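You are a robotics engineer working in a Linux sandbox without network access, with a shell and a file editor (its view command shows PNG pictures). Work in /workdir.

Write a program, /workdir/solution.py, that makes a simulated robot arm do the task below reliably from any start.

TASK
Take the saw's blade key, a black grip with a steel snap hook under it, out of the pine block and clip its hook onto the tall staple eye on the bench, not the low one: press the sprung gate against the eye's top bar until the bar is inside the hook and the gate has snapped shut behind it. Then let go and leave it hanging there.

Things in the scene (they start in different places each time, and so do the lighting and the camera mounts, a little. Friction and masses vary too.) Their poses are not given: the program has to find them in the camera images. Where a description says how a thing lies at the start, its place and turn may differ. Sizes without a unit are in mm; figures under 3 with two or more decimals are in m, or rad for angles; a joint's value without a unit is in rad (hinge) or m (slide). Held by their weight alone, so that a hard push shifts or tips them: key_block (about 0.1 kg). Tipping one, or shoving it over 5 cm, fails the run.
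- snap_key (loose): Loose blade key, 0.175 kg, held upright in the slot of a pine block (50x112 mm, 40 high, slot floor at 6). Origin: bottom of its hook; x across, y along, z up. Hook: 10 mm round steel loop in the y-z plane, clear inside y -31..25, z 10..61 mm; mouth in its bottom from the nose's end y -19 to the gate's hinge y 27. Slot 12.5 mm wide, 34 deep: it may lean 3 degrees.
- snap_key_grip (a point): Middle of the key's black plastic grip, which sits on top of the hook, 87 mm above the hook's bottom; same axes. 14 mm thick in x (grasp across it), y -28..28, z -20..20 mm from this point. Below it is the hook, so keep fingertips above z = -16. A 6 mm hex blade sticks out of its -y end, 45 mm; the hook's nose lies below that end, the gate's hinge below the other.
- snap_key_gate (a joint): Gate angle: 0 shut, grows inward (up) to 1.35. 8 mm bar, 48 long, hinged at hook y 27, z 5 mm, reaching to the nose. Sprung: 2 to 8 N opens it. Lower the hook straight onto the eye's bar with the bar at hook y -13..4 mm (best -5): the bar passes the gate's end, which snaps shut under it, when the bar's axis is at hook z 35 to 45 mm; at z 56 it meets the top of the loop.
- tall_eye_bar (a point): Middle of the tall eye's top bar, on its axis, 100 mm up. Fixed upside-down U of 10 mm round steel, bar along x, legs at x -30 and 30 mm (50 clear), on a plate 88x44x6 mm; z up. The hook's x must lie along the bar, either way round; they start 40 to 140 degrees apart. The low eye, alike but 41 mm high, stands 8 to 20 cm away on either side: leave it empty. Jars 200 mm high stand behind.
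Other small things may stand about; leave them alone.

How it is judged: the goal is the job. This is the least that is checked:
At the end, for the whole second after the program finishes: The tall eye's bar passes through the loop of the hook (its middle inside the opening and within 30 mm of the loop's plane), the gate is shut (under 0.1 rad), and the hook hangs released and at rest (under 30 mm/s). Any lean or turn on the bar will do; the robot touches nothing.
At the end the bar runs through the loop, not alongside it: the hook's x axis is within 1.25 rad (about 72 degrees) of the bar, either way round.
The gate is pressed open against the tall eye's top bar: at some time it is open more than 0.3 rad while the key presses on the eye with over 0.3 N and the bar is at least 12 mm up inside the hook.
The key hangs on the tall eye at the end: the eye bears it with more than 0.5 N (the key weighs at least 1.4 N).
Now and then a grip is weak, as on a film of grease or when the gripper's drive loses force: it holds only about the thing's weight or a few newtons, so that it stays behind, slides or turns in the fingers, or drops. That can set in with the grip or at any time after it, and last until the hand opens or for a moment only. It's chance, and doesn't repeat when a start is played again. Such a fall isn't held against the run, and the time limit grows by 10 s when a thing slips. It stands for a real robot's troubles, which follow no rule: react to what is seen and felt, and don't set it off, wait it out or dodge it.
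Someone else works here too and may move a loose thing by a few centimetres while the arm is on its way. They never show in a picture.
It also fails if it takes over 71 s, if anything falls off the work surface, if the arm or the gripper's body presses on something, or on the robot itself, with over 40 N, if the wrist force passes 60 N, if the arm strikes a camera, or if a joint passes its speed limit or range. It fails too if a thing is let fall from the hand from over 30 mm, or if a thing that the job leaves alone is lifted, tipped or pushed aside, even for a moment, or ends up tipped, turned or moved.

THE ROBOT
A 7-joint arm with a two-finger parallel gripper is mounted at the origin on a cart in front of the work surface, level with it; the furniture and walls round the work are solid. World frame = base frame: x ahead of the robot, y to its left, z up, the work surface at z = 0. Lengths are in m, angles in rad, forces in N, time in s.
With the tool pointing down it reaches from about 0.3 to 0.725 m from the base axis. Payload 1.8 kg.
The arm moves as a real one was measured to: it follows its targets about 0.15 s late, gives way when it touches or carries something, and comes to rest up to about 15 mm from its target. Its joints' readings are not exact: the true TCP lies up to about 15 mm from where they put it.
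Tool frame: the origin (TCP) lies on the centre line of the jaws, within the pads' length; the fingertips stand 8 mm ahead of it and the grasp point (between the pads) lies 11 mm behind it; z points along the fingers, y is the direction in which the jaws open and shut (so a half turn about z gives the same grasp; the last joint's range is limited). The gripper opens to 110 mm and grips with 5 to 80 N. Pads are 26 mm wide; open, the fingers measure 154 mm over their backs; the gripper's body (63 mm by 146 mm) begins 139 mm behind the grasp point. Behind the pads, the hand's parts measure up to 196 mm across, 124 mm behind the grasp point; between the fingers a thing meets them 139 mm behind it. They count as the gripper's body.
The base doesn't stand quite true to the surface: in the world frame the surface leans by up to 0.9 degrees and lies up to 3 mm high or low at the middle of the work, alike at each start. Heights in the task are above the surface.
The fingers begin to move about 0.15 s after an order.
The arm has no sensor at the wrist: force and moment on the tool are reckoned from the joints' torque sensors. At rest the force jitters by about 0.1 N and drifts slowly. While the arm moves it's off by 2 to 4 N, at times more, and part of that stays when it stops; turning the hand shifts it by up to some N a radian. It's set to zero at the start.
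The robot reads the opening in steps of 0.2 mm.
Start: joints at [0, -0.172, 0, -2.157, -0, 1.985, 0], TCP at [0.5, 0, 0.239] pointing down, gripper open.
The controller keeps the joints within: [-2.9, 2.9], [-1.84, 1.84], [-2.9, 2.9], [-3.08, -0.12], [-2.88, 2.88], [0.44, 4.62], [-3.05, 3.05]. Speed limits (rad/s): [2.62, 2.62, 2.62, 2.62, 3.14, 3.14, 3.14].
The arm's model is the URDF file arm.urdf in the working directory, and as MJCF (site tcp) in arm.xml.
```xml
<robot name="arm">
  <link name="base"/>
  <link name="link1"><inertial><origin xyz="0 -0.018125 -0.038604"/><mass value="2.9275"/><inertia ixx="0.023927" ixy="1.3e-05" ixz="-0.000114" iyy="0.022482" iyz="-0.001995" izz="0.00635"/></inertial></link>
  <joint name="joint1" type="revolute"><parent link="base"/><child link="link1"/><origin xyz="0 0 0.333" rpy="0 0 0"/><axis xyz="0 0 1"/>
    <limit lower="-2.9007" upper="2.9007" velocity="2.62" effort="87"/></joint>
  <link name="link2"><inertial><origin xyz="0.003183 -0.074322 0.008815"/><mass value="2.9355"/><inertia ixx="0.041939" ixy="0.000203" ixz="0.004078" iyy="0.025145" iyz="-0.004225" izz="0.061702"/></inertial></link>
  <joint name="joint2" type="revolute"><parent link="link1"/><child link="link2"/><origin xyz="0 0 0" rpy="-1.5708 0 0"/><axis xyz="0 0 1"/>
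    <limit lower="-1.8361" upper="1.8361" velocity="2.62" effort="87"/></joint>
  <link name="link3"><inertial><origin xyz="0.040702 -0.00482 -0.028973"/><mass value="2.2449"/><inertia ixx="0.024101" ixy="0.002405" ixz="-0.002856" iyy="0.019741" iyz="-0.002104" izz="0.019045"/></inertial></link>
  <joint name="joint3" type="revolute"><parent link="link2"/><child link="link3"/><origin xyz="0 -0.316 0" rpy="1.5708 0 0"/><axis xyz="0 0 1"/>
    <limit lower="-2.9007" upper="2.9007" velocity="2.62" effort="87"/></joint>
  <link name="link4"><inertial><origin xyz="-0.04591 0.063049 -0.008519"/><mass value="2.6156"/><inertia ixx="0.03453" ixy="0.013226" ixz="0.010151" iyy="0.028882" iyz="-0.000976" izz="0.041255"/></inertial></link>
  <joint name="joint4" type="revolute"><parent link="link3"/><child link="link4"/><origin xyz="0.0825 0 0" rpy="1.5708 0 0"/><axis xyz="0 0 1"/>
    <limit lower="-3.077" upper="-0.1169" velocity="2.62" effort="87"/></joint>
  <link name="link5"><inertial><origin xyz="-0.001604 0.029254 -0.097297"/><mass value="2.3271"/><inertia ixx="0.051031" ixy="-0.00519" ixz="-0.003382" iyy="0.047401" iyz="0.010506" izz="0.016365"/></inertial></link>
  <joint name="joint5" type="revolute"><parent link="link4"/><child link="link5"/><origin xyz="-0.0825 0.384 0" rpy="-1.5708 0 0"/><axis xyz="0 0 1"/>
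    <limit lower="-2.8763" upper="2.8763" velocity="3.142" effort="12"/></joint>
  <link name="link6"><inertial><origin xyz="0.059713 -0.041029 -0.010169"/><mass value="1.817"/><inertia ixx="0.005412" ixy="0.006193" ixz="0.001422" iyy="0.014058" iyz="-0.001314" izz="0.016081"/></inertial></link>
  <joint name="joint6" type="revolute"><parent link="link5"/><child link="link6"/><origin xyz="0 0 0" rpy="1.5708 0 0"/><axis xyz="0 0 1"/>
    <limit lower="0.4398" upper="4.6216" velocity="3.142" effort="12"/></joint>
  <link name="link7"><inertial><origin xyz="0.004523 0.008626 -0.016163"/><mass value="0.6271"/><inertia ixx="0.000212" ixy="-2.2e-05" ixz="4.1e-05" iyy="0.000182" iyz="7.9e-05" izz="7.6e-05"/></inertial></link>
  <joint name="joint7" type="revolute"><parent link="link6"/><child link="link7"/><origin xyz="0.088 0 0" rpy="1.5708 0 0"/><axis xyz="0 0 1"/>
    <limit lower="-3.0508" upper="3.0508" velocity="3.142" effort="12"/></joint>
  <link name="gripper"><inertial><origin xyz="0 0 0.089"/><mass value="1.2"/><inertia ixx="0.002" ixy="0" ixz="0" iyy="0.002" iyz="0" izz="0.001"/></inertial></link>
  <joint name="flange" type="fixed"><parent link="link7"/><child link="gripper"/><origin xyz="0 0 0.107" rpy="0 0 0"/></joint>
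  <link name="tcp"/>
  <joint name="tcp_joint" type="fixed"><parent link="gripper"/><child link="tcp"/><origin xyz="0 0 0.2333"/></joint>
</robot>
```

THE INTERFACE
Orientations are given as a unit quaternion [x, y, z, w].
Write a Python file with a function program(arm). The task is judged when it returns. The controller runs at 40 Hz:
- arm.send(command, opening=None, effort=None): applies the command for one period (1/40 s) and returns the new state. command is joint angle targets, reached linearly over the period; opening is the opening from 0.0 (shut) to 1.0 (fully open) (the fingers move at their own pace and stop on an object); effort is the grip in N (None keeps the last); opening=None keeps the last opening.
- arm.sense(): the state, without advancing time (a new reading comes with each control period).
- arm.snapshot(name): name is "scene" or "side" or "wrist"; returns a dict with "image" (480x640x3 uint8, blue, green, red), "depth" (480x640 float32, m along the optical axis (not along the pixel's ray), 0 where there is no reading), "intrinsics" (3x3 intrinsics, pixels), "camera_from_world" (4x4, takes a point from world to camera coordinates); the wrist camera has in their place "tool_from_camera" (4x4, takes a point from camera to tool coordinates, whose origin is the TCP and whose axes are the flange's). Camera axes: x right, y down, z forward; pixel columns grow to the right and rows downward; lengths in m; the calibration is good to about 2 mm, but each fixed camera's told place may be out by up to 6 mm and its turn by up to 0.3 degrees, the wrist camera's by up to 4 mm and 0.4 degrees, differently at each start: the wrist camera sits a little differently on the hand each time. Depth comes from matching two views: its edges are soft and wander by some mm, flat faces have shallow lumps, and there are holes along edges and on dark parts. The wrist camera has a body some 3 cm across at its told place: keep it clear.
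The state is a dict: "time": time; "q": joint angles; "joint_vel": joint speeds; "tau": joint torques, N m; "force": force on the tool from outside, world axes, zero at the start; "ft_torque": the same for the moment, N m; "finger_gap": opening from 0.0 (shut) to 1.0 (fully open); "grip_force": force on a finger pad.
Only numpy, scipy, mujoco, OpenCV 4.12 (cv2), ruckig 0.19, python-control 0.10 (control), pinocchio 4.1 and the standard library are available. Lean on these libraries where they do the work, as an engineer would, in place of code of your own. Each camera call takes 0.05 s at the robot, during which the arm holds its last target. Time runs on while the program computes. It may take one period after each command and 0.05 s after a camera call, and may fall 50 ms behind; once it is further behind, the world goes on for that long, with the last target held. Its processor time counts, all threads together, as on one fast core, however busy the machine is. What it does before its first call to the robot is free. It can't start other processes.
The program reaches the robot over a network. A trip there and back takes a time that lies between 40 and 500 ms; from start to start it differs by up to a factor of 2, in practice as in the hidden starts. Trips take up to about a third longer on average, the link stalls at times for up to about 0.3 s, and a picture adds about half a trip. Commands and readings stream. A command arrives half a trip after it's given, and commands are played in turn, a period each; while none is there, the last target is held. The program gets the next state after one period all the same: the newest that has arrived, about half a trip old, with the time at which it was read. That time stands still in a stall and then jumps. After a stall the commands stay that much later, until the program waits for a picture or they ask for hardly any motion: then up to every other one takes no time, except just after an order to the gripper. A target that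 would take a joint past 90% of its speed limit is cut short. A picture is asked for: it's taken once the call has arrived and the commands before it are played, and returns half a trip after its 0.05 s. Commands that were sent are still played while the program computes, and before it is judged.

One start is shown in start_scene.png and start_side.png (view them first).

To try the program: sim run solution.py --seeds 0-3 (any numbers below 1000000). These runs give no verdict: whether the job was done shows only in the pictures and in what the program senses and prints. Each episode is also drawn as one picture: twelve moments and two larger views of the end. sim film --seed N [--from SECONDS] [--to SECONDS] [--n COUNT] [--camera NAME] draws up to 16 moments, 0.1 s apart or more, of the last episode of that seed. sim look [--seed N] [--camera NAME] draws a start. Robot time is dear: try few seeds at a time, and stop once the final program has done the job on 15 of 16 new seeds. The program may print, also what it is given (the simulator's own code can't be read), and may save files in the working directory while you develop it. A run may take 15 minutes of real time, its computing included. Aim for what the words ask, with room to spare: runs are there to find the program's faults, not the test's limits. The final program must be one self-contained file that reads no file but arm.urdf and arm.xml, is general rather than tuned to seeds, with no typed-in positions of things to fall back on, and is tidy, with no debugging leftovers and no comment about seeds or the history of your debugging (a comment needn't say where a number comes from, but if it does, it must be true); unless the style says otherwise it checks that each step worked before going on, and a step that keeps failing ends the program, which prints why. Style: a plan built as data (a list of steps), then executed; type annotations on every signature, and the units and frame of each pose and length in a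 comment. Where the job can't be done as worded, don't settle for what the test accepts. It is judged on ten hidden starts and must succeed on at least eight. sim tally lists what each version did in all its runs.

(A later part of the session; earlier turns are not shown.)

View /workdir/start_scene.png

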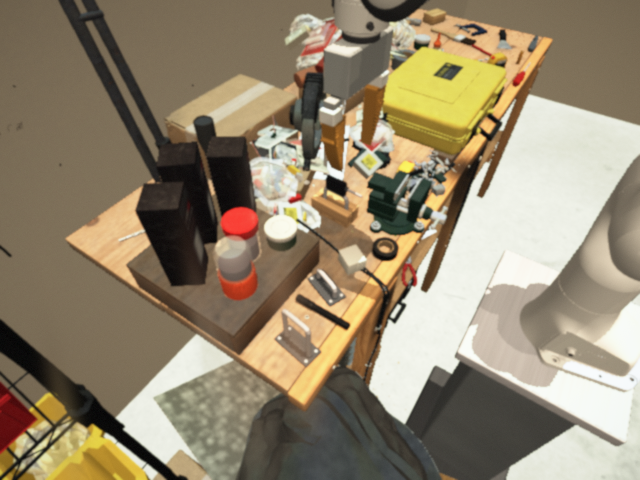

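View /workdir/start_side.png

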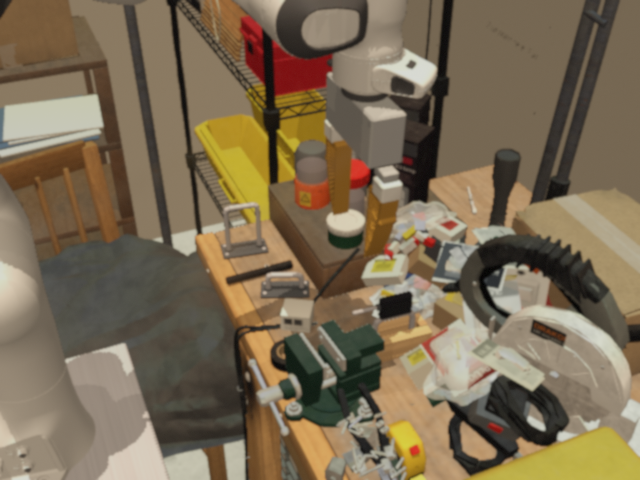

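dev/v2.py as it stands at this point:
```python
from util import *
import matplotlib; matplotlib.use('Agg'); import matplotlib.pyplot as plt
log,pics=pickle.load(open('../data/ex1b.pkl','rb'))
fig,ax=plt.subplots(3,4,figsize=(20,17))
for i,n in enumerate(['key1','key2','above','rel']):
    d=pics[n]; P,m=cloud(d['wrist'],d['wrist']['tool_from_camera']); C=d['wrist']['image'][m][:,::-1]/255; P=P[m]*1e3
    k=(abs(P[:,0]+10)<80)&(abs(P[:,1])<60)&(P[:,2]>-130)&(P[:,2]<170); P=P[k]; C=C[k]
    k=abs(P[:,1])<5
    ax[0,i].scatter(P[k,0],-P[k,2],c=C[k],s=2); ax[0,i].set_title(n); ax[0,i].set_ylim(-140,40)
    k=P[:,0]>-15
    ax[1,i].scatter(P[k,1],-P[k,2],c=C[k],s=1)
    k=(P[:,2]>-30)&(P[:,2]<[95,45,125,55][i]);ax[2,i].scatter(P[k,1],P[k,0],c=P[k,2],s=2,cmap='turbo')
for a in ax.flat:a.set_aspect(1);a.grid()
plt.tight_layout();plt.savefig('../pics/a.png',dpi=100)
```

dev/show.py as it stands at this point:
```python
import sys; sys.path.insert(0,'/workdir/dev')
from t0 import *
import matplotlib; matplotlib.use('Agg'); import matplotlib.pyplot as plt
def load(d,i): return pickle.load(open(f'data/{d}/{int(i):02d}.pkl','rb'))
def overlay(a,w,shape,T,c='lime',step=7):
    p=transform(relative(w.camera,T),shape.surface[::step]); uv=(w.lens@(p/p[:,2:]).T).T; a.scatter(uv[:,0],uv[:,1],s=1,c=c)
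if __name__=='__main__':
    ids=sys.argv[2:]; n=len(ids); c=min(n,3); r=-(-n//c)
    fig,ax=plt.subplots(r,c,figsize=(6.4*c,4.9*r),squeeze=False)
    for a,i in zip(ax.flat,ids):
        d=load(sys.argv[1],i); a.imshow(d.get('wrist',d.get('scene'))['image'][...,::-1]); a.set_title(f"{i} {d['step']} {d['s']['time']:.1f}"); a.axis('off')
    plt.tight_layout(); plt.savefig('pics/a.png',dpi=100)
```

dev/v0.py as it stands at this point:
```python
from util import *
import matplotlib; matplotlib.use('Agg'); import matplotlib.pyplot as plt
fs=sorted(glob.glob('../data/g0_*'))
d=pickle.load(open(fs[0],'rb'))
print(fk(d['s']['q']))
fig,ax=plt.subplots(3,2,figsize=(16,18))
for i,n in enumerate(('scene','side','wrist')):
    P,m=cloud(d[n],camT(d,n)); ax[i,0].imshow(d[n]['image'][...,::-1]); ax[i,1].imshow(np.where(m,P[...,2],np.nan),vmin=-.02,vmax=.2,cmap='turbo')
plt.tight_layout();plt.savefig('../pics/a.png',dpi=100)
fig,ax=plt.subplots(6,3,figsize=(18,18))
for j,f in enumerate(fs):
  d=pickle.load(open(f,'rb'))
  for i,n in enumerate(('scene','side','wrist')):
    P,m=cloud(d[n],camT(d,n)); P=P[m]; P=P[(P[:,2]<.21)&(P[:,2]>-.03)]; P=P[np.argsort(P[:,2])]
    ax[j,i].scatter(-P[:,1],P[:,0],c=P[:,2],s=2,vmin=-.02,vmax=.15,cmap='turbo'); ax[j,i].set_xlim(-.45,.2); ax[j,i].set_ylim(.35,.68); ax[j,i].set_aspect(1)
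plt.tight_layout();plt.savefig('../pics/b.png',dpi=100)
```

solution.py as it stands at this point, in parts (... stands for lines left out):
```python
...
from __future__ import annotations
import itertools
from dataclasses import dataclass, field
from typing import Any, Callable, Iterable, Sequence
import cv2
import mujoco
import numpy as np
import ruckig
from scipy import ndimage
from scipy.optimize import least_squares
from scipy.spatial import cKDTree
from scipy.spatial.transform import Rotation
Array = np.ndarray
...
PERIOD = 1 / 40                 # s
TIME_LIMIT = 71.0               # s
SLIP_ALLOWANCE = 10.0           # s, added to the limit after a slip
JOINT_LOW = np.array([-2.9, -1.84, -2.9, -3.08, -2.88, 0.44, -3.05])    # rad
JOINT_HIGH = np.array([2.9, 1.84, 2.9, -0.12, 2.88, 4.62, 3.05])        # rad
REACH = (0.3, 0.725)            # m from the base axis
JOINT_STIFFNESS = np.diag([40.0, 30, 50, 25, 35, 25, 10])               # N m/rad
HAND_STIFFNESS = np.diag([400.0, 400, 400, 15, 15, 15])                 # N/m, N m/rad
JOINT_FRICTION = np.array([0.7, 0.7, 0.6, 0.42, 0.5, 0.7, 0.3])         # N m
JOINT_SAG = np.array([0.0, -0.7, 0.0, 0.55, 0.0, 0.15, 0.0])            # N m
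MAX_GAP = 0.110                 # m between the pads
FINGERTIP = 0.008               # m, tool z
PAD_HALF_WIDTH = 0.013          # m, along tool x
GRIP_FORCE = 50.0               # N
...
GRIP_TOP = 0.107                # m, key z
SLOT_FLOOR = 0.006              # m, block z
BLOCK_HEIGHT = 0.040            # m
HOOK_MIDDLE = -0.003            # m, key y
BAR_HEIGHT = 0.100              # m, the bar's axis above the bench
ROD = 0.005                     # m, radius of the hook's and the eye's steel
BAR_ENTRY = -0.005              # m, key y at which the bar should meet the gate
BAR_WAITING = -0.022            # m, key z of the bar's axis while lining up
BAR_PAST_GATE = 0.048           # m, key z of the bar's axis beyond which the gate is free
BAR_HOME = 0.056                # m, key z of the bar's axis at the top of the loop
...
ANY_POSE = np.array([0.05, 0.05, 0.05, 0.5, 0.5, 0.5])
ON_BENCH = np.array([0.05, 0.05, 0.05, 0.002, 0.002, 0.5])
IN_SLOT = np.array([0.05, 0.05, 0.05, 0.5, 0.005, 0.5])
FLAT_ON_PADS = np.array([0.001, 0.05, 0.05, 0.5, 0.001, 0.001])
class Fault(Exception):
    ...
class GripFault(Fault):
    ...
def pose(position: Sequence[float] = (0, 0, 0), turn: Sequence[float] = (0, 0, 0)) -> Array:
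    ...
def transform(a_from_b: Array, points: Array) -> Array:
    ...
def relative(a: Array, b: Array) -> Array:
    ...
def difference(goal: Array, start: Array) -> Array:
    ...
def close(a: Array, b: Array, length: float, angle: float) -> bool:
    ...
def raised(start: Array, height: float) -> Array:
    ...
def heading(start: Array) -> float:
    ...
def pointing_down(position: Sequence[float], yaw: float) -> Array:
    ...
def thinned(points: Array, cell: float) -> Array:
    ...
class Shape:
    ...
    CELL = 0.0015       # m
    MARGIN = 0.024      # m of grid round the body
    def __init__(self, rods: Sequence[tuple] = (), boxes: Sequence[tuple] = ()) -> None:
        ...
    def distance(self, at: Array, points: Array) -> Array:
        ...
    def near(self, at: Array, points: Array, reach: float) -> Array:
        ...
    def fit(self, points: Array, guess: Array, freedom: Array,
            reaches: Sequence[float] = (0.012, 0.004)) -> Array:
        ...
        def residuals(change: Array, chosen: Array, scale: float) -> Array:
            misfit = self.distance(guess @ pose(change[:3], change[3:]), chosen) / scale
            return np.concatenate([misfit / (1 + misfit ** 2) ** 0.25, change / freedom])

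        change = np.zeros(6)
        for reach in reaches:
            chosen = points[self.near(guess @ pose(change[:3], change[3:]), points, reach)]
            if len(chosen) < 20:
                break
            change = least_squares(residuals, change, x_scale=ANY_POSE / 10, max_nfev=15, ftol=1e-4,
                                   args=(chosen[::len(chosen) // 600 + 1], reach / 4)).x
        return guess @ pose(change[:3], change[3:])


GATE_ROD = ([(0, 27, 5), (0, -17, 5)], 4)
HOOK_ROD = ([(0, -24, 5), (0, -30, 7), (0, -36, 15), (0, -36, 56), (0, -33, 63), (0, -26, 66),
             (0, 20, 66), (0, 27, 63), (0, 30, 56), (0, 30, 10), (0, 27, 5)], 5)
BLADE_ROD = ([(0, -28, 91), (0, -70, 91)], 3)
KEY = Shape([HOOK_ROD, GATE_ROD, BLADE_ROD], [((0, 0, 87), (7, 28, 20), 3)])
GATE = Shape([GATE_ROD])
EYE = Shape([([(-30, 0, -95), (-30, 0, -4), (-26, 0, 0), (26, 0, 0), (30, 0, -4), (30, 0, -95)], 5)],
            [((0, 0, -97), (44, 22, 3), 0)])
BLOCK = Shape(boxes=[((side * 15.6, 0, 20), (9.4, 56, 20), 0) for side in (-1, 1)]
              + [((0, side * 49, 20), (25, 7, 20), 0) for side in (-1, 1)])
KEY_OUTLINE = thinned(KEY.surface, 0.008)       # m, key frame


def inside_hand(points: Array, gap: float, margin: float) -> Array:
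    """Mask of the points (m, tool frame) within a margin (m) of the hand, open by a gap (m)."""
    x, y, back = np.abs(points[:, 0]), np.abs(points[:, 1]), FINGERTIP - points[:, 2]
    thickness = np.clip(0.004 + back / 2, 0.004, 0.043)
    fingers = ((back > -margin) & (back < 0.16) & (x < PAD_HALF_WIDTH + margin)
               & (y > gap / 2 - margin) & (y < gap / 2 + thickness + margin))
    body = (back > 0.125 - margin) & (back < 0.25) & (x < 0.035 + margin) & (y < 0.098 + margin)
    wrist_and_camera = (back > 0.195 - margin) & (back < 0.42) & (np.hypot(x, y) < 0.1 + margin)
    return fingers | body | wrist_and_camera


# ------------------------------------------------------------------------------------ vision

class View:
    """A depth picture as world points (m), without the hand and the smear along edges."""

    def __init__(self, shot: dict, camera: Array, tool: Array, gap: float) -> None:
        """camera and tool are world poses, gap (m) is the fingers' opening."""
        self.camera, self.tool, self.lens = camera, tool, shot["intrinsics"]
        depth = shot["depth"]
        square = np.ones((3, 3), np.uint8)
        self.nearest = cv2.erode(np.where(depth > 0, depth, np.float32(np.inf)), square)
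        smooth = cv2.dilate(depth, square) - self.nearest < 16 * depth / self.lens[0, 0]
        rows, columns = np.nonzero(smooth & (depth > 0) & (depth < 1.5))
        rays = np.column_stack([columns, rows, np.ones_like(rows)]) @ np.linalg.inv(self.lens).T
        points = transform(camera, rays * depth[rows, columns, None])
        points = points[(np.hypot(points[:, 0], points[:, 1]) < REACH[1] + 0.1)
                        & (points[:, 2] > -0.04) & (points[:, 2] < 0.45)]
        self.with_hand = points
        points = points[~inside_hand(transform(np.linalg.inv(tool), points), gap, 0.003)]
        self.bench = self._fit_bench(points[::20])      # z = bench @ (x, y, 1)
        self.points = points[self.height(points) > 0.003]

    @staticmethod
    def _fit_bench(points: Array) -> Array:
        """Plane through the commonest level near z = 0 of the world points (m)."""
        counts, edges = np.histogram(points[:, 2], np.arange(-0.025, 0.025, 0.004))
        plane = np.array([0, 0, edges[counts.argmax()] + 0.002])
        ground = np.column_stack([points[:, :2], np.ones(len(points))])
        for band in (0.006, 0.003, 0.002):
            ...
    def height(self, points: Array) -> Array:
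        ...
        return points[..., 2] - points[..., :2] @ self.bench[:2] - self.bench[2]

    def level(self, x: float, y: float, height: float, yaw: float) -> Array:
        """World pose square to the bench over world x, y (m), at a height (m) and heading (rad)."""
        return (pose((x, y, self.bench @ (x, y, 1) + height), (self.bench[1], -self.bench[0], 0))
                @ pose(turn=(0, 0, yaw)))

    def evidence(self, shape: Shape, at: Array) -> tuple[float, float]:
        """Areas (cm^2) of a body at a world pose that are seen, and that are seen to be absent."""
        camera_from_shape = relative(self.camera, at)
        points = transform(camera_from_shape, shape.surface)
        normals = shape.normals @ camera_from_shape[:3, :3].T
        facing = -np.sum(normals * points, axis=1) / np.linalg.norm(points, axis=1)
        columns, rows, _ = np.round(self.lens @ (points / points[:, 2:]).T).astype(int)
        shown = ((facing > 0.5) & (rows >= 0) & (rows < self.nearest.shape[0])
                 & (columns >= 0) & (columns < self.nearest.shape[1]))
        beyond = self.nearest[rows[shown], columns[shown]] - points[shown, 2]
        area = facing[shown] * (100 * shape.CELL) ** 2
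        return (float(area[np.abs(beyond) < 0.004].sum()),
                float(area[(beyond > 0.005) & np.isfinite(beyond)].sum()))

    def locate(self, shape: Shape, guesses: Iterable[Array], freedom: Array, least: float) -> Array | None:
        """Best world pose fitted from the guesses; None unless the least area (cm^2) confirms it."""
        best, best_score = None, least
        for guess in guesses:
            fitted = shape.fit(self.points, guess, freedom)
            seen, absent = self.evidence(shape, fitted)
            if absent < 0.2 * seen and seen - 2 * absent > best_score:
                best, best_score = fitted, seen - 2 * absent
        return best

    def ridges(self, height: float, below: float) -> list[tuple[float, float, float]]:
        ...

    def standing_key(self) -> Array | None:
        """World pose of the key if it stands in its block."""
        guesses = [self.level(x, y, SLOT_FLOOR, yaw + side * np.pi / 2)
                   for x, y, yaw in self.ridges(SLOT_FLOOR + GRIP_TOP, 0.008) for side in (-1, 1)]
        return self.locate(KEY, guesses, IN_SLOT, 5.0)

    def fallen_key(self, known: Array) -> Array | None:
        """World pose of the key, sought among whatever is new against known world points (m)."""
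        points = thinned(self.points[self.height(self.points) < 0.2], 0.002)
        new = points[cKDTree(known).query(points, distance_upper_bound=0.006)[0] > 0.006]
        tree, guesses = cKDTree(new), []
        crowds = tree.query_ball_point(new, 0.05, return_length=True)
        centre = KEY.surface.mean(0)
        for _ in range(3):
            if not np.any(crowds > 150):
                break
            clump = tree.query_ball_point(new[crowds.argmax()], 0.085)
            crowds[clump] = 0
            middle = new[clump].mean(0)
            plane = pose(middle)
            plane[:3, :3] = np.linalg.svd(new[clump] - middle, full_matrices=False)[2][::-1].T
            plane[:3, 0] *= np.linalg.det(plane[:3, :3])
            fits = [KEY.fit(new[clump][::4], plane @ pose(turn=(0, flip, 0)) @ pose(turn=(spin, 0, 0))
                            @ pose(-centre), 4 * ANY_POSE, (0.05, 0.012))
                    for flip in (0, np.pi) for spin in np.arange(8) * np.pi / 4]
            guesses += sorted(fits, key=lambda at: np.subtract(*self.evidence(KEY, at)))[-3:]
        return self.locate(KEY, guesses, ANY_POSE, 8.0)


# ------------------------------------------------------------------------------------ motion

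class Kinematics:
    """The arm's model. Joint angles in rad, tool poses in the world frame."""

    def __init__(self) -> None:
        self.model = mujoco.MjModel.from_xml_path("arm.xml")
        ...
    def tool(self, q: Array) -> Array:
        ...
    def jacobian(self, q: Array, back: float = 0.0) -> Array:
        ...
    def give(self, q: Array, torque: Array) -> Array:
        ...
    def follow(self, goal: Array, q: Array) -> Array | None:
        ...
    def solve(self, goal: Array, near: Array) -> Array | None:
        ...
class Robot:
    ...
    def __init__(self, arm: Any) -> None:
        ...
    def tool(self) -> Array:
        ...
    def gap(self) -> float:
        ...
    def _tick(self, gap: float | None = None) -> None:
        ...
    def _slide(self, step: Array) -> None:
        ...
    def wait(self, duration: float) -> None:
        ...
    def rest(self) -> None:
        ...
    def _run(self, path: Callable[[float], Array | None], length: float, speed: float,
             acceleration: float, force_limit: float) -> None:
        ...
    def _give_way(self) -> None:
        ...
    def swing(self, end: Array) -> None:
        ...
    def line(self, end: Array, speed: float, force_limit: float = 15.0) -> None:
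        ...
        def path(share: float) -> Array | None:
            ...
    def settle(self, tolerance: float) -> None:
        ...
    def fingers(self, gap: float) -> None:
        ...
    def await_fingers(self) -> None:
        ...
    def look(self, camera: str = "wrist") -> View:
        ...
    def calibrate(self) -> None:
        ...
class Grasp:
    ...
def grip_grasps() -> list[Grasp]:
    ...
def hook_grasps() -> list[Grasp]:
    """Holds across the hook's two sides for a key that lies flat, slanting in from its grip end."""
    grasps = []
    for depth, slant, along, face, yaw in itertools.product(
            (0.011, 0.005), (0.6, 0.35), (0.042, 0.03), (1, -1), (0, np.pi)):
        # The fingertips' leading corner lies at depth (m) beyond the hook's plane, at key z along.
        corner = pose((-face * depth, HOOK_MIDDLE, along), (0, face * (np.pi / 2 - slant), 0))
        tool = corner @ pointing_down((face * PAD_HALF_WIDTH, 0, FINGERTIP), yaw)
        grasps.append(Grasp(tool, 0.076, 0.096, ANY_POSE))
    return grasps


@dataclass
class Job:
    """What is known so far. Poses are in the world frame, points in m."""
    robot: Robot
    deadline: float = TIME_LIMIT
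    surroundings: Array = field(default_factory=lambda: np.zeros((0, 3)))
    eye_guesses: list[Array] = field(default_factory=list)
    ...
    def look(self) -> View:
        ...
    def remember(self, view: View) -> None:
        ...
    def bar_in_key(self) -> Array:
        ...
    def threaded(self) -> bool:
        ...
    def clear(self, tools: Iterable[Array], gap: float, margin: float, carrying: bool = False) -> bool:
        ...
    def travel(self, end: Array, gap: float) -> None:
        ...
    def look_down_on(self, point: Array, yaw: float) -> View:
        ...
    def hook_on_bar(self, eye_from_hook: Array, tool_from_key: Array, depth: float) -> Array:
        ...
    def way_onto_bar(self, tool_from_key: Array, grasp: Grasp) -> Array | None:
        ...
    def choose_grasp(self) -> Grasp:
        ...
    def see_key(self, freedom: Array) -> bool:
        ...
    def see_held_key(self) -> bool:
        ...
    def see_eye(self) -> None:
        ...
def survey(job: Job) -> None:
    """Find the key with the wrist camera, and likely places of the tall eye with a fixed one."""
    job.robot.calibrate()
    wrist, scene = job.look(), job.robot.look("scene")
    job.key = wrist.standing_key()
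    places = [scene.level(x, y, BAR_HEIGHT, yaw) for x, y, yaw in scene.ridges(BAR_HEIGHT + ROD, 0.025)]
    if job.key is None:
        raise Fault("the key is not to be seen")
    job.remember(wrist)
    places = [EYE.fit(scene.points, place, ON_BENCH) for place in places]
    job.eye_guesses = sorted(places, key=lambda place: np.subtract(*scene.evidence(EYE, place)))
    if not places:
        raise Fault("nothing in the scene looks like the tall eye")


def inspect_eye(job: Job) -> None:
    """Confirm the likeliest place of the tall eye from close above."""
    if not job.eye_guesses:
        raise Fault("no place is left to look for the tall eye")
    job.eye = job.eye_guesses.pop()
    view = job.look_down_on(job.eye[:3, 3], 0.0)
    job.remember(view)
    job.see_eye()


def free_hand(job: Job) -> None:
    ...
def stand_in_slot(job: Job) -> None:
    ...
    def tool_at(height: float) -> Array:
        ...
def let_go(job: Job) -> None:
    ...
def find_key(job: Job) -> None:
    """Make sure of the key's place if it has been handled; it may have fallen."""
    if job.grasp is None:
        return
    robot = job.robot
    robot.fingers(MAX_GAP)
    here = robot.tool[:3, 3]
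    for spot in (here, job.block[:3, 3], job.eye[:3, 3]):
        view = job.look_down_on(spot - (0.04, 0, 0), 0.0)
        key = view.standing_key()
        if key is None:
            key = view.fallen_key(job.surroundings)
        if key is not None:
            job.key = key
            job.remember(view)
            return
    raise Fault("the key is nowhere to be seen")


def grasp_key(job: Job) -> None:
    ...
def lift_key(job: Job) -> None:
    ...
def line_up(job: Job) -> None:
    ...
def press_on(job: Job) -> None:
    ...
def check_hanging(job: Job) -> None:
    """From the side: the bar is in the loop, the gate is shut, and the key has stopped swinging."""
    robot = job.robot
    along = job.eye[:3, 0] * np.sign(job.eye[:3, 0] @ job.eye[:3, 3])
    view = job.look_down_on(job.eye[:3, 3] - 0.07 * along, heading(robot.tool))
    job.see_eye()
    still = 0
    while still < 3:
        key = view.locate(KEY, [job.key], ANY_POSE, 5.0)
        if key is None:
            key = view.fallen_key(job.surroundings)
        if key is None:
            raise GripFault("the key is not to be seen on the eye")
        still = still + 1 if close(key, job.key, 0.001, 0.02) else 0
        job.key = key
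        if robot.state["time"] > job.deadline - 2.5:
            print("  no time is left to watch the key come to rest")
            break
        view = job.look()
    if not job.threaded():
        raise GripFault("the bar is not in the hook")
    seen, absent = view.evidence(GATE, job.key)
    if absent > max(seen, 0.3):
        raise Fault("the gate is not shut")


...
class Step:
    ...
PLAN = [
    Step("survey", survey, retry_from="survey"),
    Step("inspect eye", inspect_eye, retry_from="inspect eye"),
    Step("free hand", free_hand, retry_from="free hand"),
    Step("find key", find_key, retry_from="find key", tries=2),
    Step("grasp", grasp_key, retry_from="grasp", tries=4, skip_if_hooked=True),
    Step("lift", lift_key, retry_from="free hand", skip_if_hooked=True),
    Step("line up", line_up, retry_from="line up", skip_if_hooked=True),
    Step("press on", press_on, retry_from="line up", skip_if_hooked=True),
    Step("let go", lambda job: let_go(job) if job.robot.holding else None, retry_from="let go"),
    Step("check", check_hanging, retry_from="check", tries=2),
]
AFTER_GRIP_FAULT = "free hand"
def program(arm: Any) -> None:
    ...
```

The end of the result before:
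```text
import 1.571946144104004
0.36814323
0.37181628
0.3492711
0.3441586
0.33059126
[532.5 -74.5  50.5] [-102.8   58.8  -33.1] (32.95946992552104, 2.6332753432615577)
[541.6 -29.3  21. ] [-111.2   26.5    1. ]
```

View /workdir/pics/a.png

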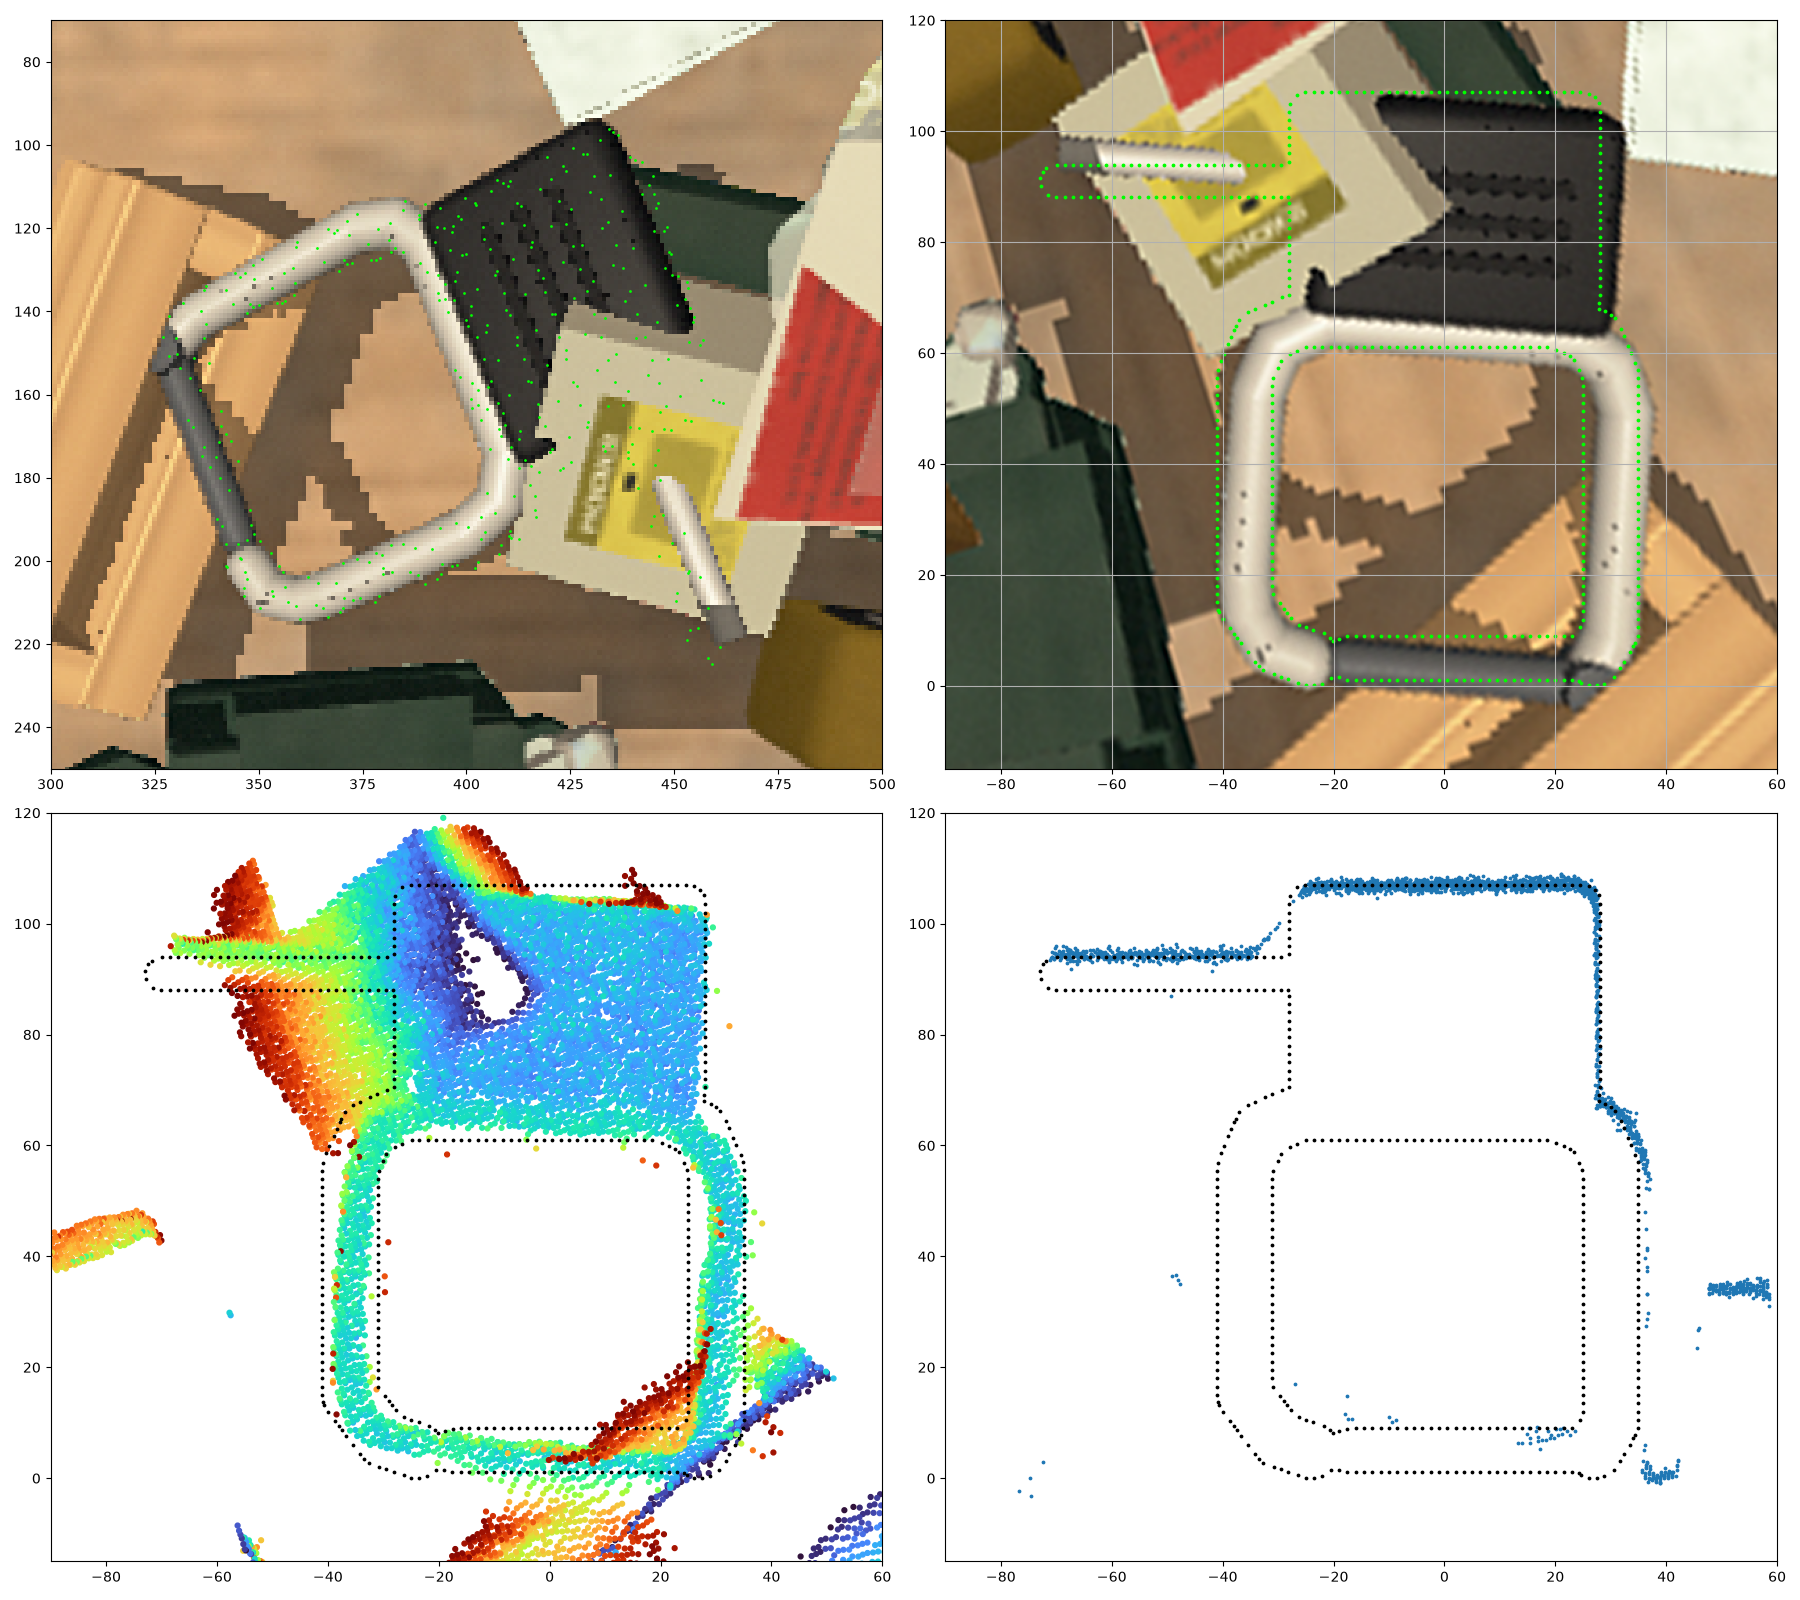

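```bash
cd /workdir; python - <<'E'
s=open('solution.py').read()
s=s.replace('''(0, 20, 66), (0, 27, 63), (0, 30, 56), (0, 30, 10), (0, 27, 5)], 5)''','''(0, 21, 66), (0, 28, 63), (0, 31, 56), (0, 31, 10), (0, 27, 5)], 5)''')
s=s.replace("(7, 28, 20), 3)","(7, 27.5, 20), 3)").replace("(0, -28, 91), (0, -70, 91)","(0, -28, 91.5), (0, -70, 91.5)")
s=s.replace("KEY_OUTLINE = thinned(KEY.surface, 0.008)       # m, key frame\n","")
a=s.index("        points = transform(camera, rays"); b=s.index("    @staticmethod\n    def _fit_bench")
s=s[:a]+'''        points = transform(camera, rays * depth[rows, columns, None])
        points = points[(np.hypot(points[:, 0], points[:, 1]) < REACH[1] + 0.1)
                        & (points[:, 2] > -0.04) & (points[:, 2] < 0.45)]
        self.with_hand = points
        points = points[~inside_hand(transform(np.linalg.inv(tool), points), gap, 0.003)]
        self.bench = self._fit_bench(points[::20])      # z = bench @ (x, y, 1)
        self.points = points[self.height(points) > 0.003]

'''+s[b:]
s=s.replace('''self.camera, self.tool, self.lens = camera, tool, shot["intrinsics"]''','''self.camera, self.tool, self.lens, self.image = camera, tool, shot["intrinsics"], shot["image"]''')
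a=s.index("    def evidence"); b=s.index("    def locate")
s=s[:a]+'''    def _project(self, points: Array) -> tuple[tuple[Array, Array], Array]:
        """Pixels of world points, and how far (m) behind each the picture's surface lies (or NaN)."""
        local = transform(np.linalg.inv(self.camera), points)
        columns, rows, _ = np.round(self.lens @ (local / local[:, 2:]).T).astype(int)
        pixels = (np.clip(rows, 0, self.nearest.shape[0] - 1), np.clip(columns, 0, self.nearest.shape[1] - 1))
        beyond = self.nearest[pixels] - local[:, 2]
        return pixels, np.where((pixels[0] == rows) & (pixels[1] == columns) & np.isfinite(beyond), beyond, np.nan)

    def shows_empty(self, points: Array) -> Array:
        """Mask of the world points (m) that this picture looks past."""
        return self._project(points)[1] > 0.006

    def evidence(self, shape: Shape, at: Array) -> tuple[float, float]:
        """Areas (cm^2) of a body at a world pose that are seen, and that are seen to be absent."""
        points = transform(at, shape.surface)
        sight = self.camera[:3, 3] - points
        facing = np.sum(shape.normals @ at[:3, :3].T * sight, axis=1) / np.linalg.norm(sight, axis=1)
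        beyond = self._project(points[facing > 0.5])[1]
        area = facing[facing > 0.5] * (100 * shape.CELL) ** 2
        return float(area[np.abs(beyond) < 0.004].sum()), float(area[beyond > 0.005].sum())

'''+s[b:]
a=s.index("    def fallen_key"); b=s.index("# ------------------------------------------------------------------------------------ motion")
s=s[:a]+'''    def fallen_key(self, earlier: Sequence[View]) -> Array | None:
        """World pose of the key, sought among grey and black things where earlier pictures had none."""
        points = thinned(self.points[self.height(self.points) < 0.16], 0.002)
        colours = self.image[self._project(points)[0]].astype(float)
        points = points[np.ptp(colours, axis=1) < 20 + 0.2 * colours.max(axis=1)]
        new = points[np.any([view.shows_empty(points) for view in earlier], axis=0)]
        if len(new) < 150:
            return None
        tree = cKDTree(new)
        crowds = tree.query_ball_point(new, 0.05, return_length=True)
        while crowds.max() > 150:
            members = tree.query_ball_point(new[crowds.argmax()], 0.1)
            clump, crowds[members] = new[members], 0
            plane = pose(clump.mean(0))
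            plane[:3, :3] = np.linalg.svd(clump - clump.mean(0), full_matrices=False)[2][::-1].T
            plane[:3, 0] *= np.linalg.det(plane[:3, :3])
            starts = [plane @ pose(turn=(0, flip, 0)) @ pose(turn=(spin, 0, 0)) @ pose(-KEY.surface.mean(0))
                      for flip in (0, np.pi) for spin in np.arange(8) * np.pi / 4]
            fits = [KEY.fit(clump[::len(clump) // 200 + 1], start, 4 * ANY_POSE, (0.05, 0.01)) for start in starts]
            best = KEY.fit(clump, max(fits, key=lambda at: KEY.near(at, clump, 0.003).sum()), ANY_POSE, (0.005,))
            seen, absent = self.evidence(KEY, best)
            if KEY.near(best, clump, 0.003).sum() > 150 and absent < 0.25 * seen:
                return best
        return None


'''+s[b:]
s=s.replace("    eye_guesses: list[Array]","    first_views: list[View] = field(default_factory=list)   # taken before the key was touched\n    eye_guesses: list[Array]")
s=s.replace("    job.remember(wrist)\n","    job.remember(wrist)\n    job.first_views.append(wrist)\n").replace("    job.remember(view)\n    job.see_eye()","    job.remember(view)\n    job.first_views.append(view)\n    job.see_eye()")
s=s.replace("fallen_key(job.surroundings)","fallen_key(job.first_views)")
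s=s.replace('''    here = robot.tool[:3, 3]
    for spot in (here, job.block[:3, 3], job.eye[:3, 3]):''','''    for spot in (robot.tool[:3, 3], job.block[:3, 3], job.eye[:3, 3]):''')
open('solution.py','w').write(s)
E
cat > dev/t2.py <<'E'
from show import *
L=lambda i:view(load('d1_1291',i))
first=[L(2),L(4)]
for i in (10,11,12,13):
    w=L(i); t=time.time(); k=w.fallen_key(first); print(i,pp(k),time.time()-t, k is not None and w.evidence(KEY,k))
log,pics=pickle.load(open('data/ex1b.pkl','rb'))
ws=[view(pickle.load(open(f,'rb'))) for f in sorted(glob.glob('data/g0*'))]+[view(pics['key1']),view(pics['key2']),L(5),L(6)]
fig,ax=plt.subplots(2,5,figsize=(20,12))
for a,w in zip(ax.flat,ws):
    k=w.standing_key(); k2=KEY.fit(w.points,k,ANY_POSE); b=w.locate(BLOCK,[w.level(*k[:2,3],0,heading(k))],ON_BENCH,10)
    print(pp(relative(b,k)),pp(relative(b,k2)))
    P=transform(np.linalg.inv(b),w.points)*1e3; P=P[(abs(P[:,0])<40)&(abs(P[:,1])<70)&(P[:,2]<120)]; a.scatter(P[:,0],P[:,1],c=P[:,2],s=4,cmap='turbo'); a.plot([-25,25,25,-25,-25],[-56,-56,56,56,-56],'k'); a.plot([-6,6,6,-6,-6],[-42,-42,42,42,-42],'k'); a.set_aspect(1)
plt.tight_layout(); plt.savefig('pics/a.png',dpi=90)
g=grip_grasps()[0]
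for w in [view(pics[n]) for n in('key3','lift','above','in')]+[L(7),L(8)]:
    k=w.locate(KEY,[w.tool@np.linalg.inv(g.key_from_tool)],FLAT_ON_PADS,1); print(pp(relative(k,w.tool)))
for w in view(pics['key2']),L(6): print(pp(relative(w.standing_key(),w.tool)))
E
cat > dev/pl.py <<'E'
from show import *
log=[l for l in pickle.load(open(f'data/{sys.argv[1]}/log.pkl','rb')) if l[1] is not None]
t=np.array([l[2]['time'] for l in log]); G=np.array([m.tool(l[1]) for l in log]); Q=np.array([m.tool(l[2]['q']) for l in log])
fig,ax=plt.subplots(5,1,figsize=(18,13),sharex=True)
ax[0].plot(t,G[:,:3,3],'--');ax[0].plot(t,Q[:,:3,3])
E=np.array([difference(a,b) for a,b in zip(Q,np.roll(G,12,0))]); ax[1].plot(t,E[:,:3]*1e3); ax[1].set_ylim(-12,12); ax[2].plot(t,np.degrees(E[:,3:])); ax[2].set_ylim(-3,3)
ax[3].plot(t,[l[2]['force'] for l in log]); ax[4].plot(t,[l[2]['finger_gap']*110 for l in log],t,[l[2]['grip_force'] for l in log])
for i in range(1,len(log)):
    if log[i][3]!=log[i-1][3]:
        for a in ax:a.axvline(t[i],c='k',lw=.6)
        ax[0].text(t[i],.5,log[i][3])
for a in ax:a.grid()
plt.tight_layout(); plt.savefig('pics/b.png',dpi=100)
E
python dev/t2.py; python dev/pl.py d1_1291
```

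View /workdir/pics/a.png

View /workdir/pics/b.png

```text
import 1.6448817253112793
10 [530.  -73.2  50.6] [-102.    59.9  -37.1] 0.2548103332519531 (33.933562357338914, 1.085269036908583)
11 [529.3 -73.4  50.9] [-101.8   60.1  -37.2] 0.2573680877685547 (33.984883320357746, 0.8357755434924355)
12 None 1.0289442539215088 False
13 None 2.066563844680786 False
[-2.4 -2.5  5.8] [-0.3  1.1 -0.6] [-15.5  -1.4   7.3] [-1.3 10.4 -0.4]
[ 1.7 -7.   5.7] [-2.9 -0.6 -0.3] [10.7 -7.1  6.3] [-2.1 -6.4 -0.4]
[ 0.7 -4.1  6. ] [-3.8  0.5 -0.1] [-9.4 -2.9  6.8] [-6.2  7.3 -0.3]
[-4.6 -3.   5.7] [ 1.7  1.3 -0.6] [-16.2  -2.5   7.1] [ 0.7  9.5 -0.5]
[ 1.1 -2.3  5.6] [-0.6  0.4 -0.1] [-8.6 -1.5  6.3] [-3.   7.3 -0.4]
[-2.6 -1.3  5.8] [ 0.8  1.7 -0.3] [-14.8  -1.2   7.2] [ 0.4  9.7 -0.1]
[ 2.2 -3.   5.8] [ 0.6 -1.4 -0.3] [11.4 -2.9  6.7] [ 0.7 -7.1 -0.5]
[ 0.9 -2.8  5.9] [ 0.4 -0.8 -0.3] [ 9.7 -3.1  6.3] [ 0.5 -6.1 -0.5]
[ 1.3 -2.   5.8] [ 0.6 -1.1 -0.4] [ 8.9 -1.9  6.2] [ 0.6 -5.7 -0.5]
[ 0.3 -2.   5.7] [ 1.5 -0.7 -0.2] [ 8.6 -2.   6.2] [ 0.9 -5.7 -0.3]
[ 2.1  1.7 80.9] [  90.     3.1 -180. ]
[ 2.7  1.9 80.2] [  90.     1.1 -180. ]
[ 2.7  2.  80.2] [  90.     1.1 -180. ]
[ 2.8  1.8 80.2] [  90.     0.8 -180. ]
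[-0.2 -1.7 81.8] [ 90.    1.5 180. ]
[-1.  -1.5 81.7] [  90.    1. -180.]
[ 2.   1.8 80. ] [  88.9    0.4 -179.1]
[ 0.4 -1.5 81.7] [  89.9    0.4 -178.2]
import 1.3971805572509766
```

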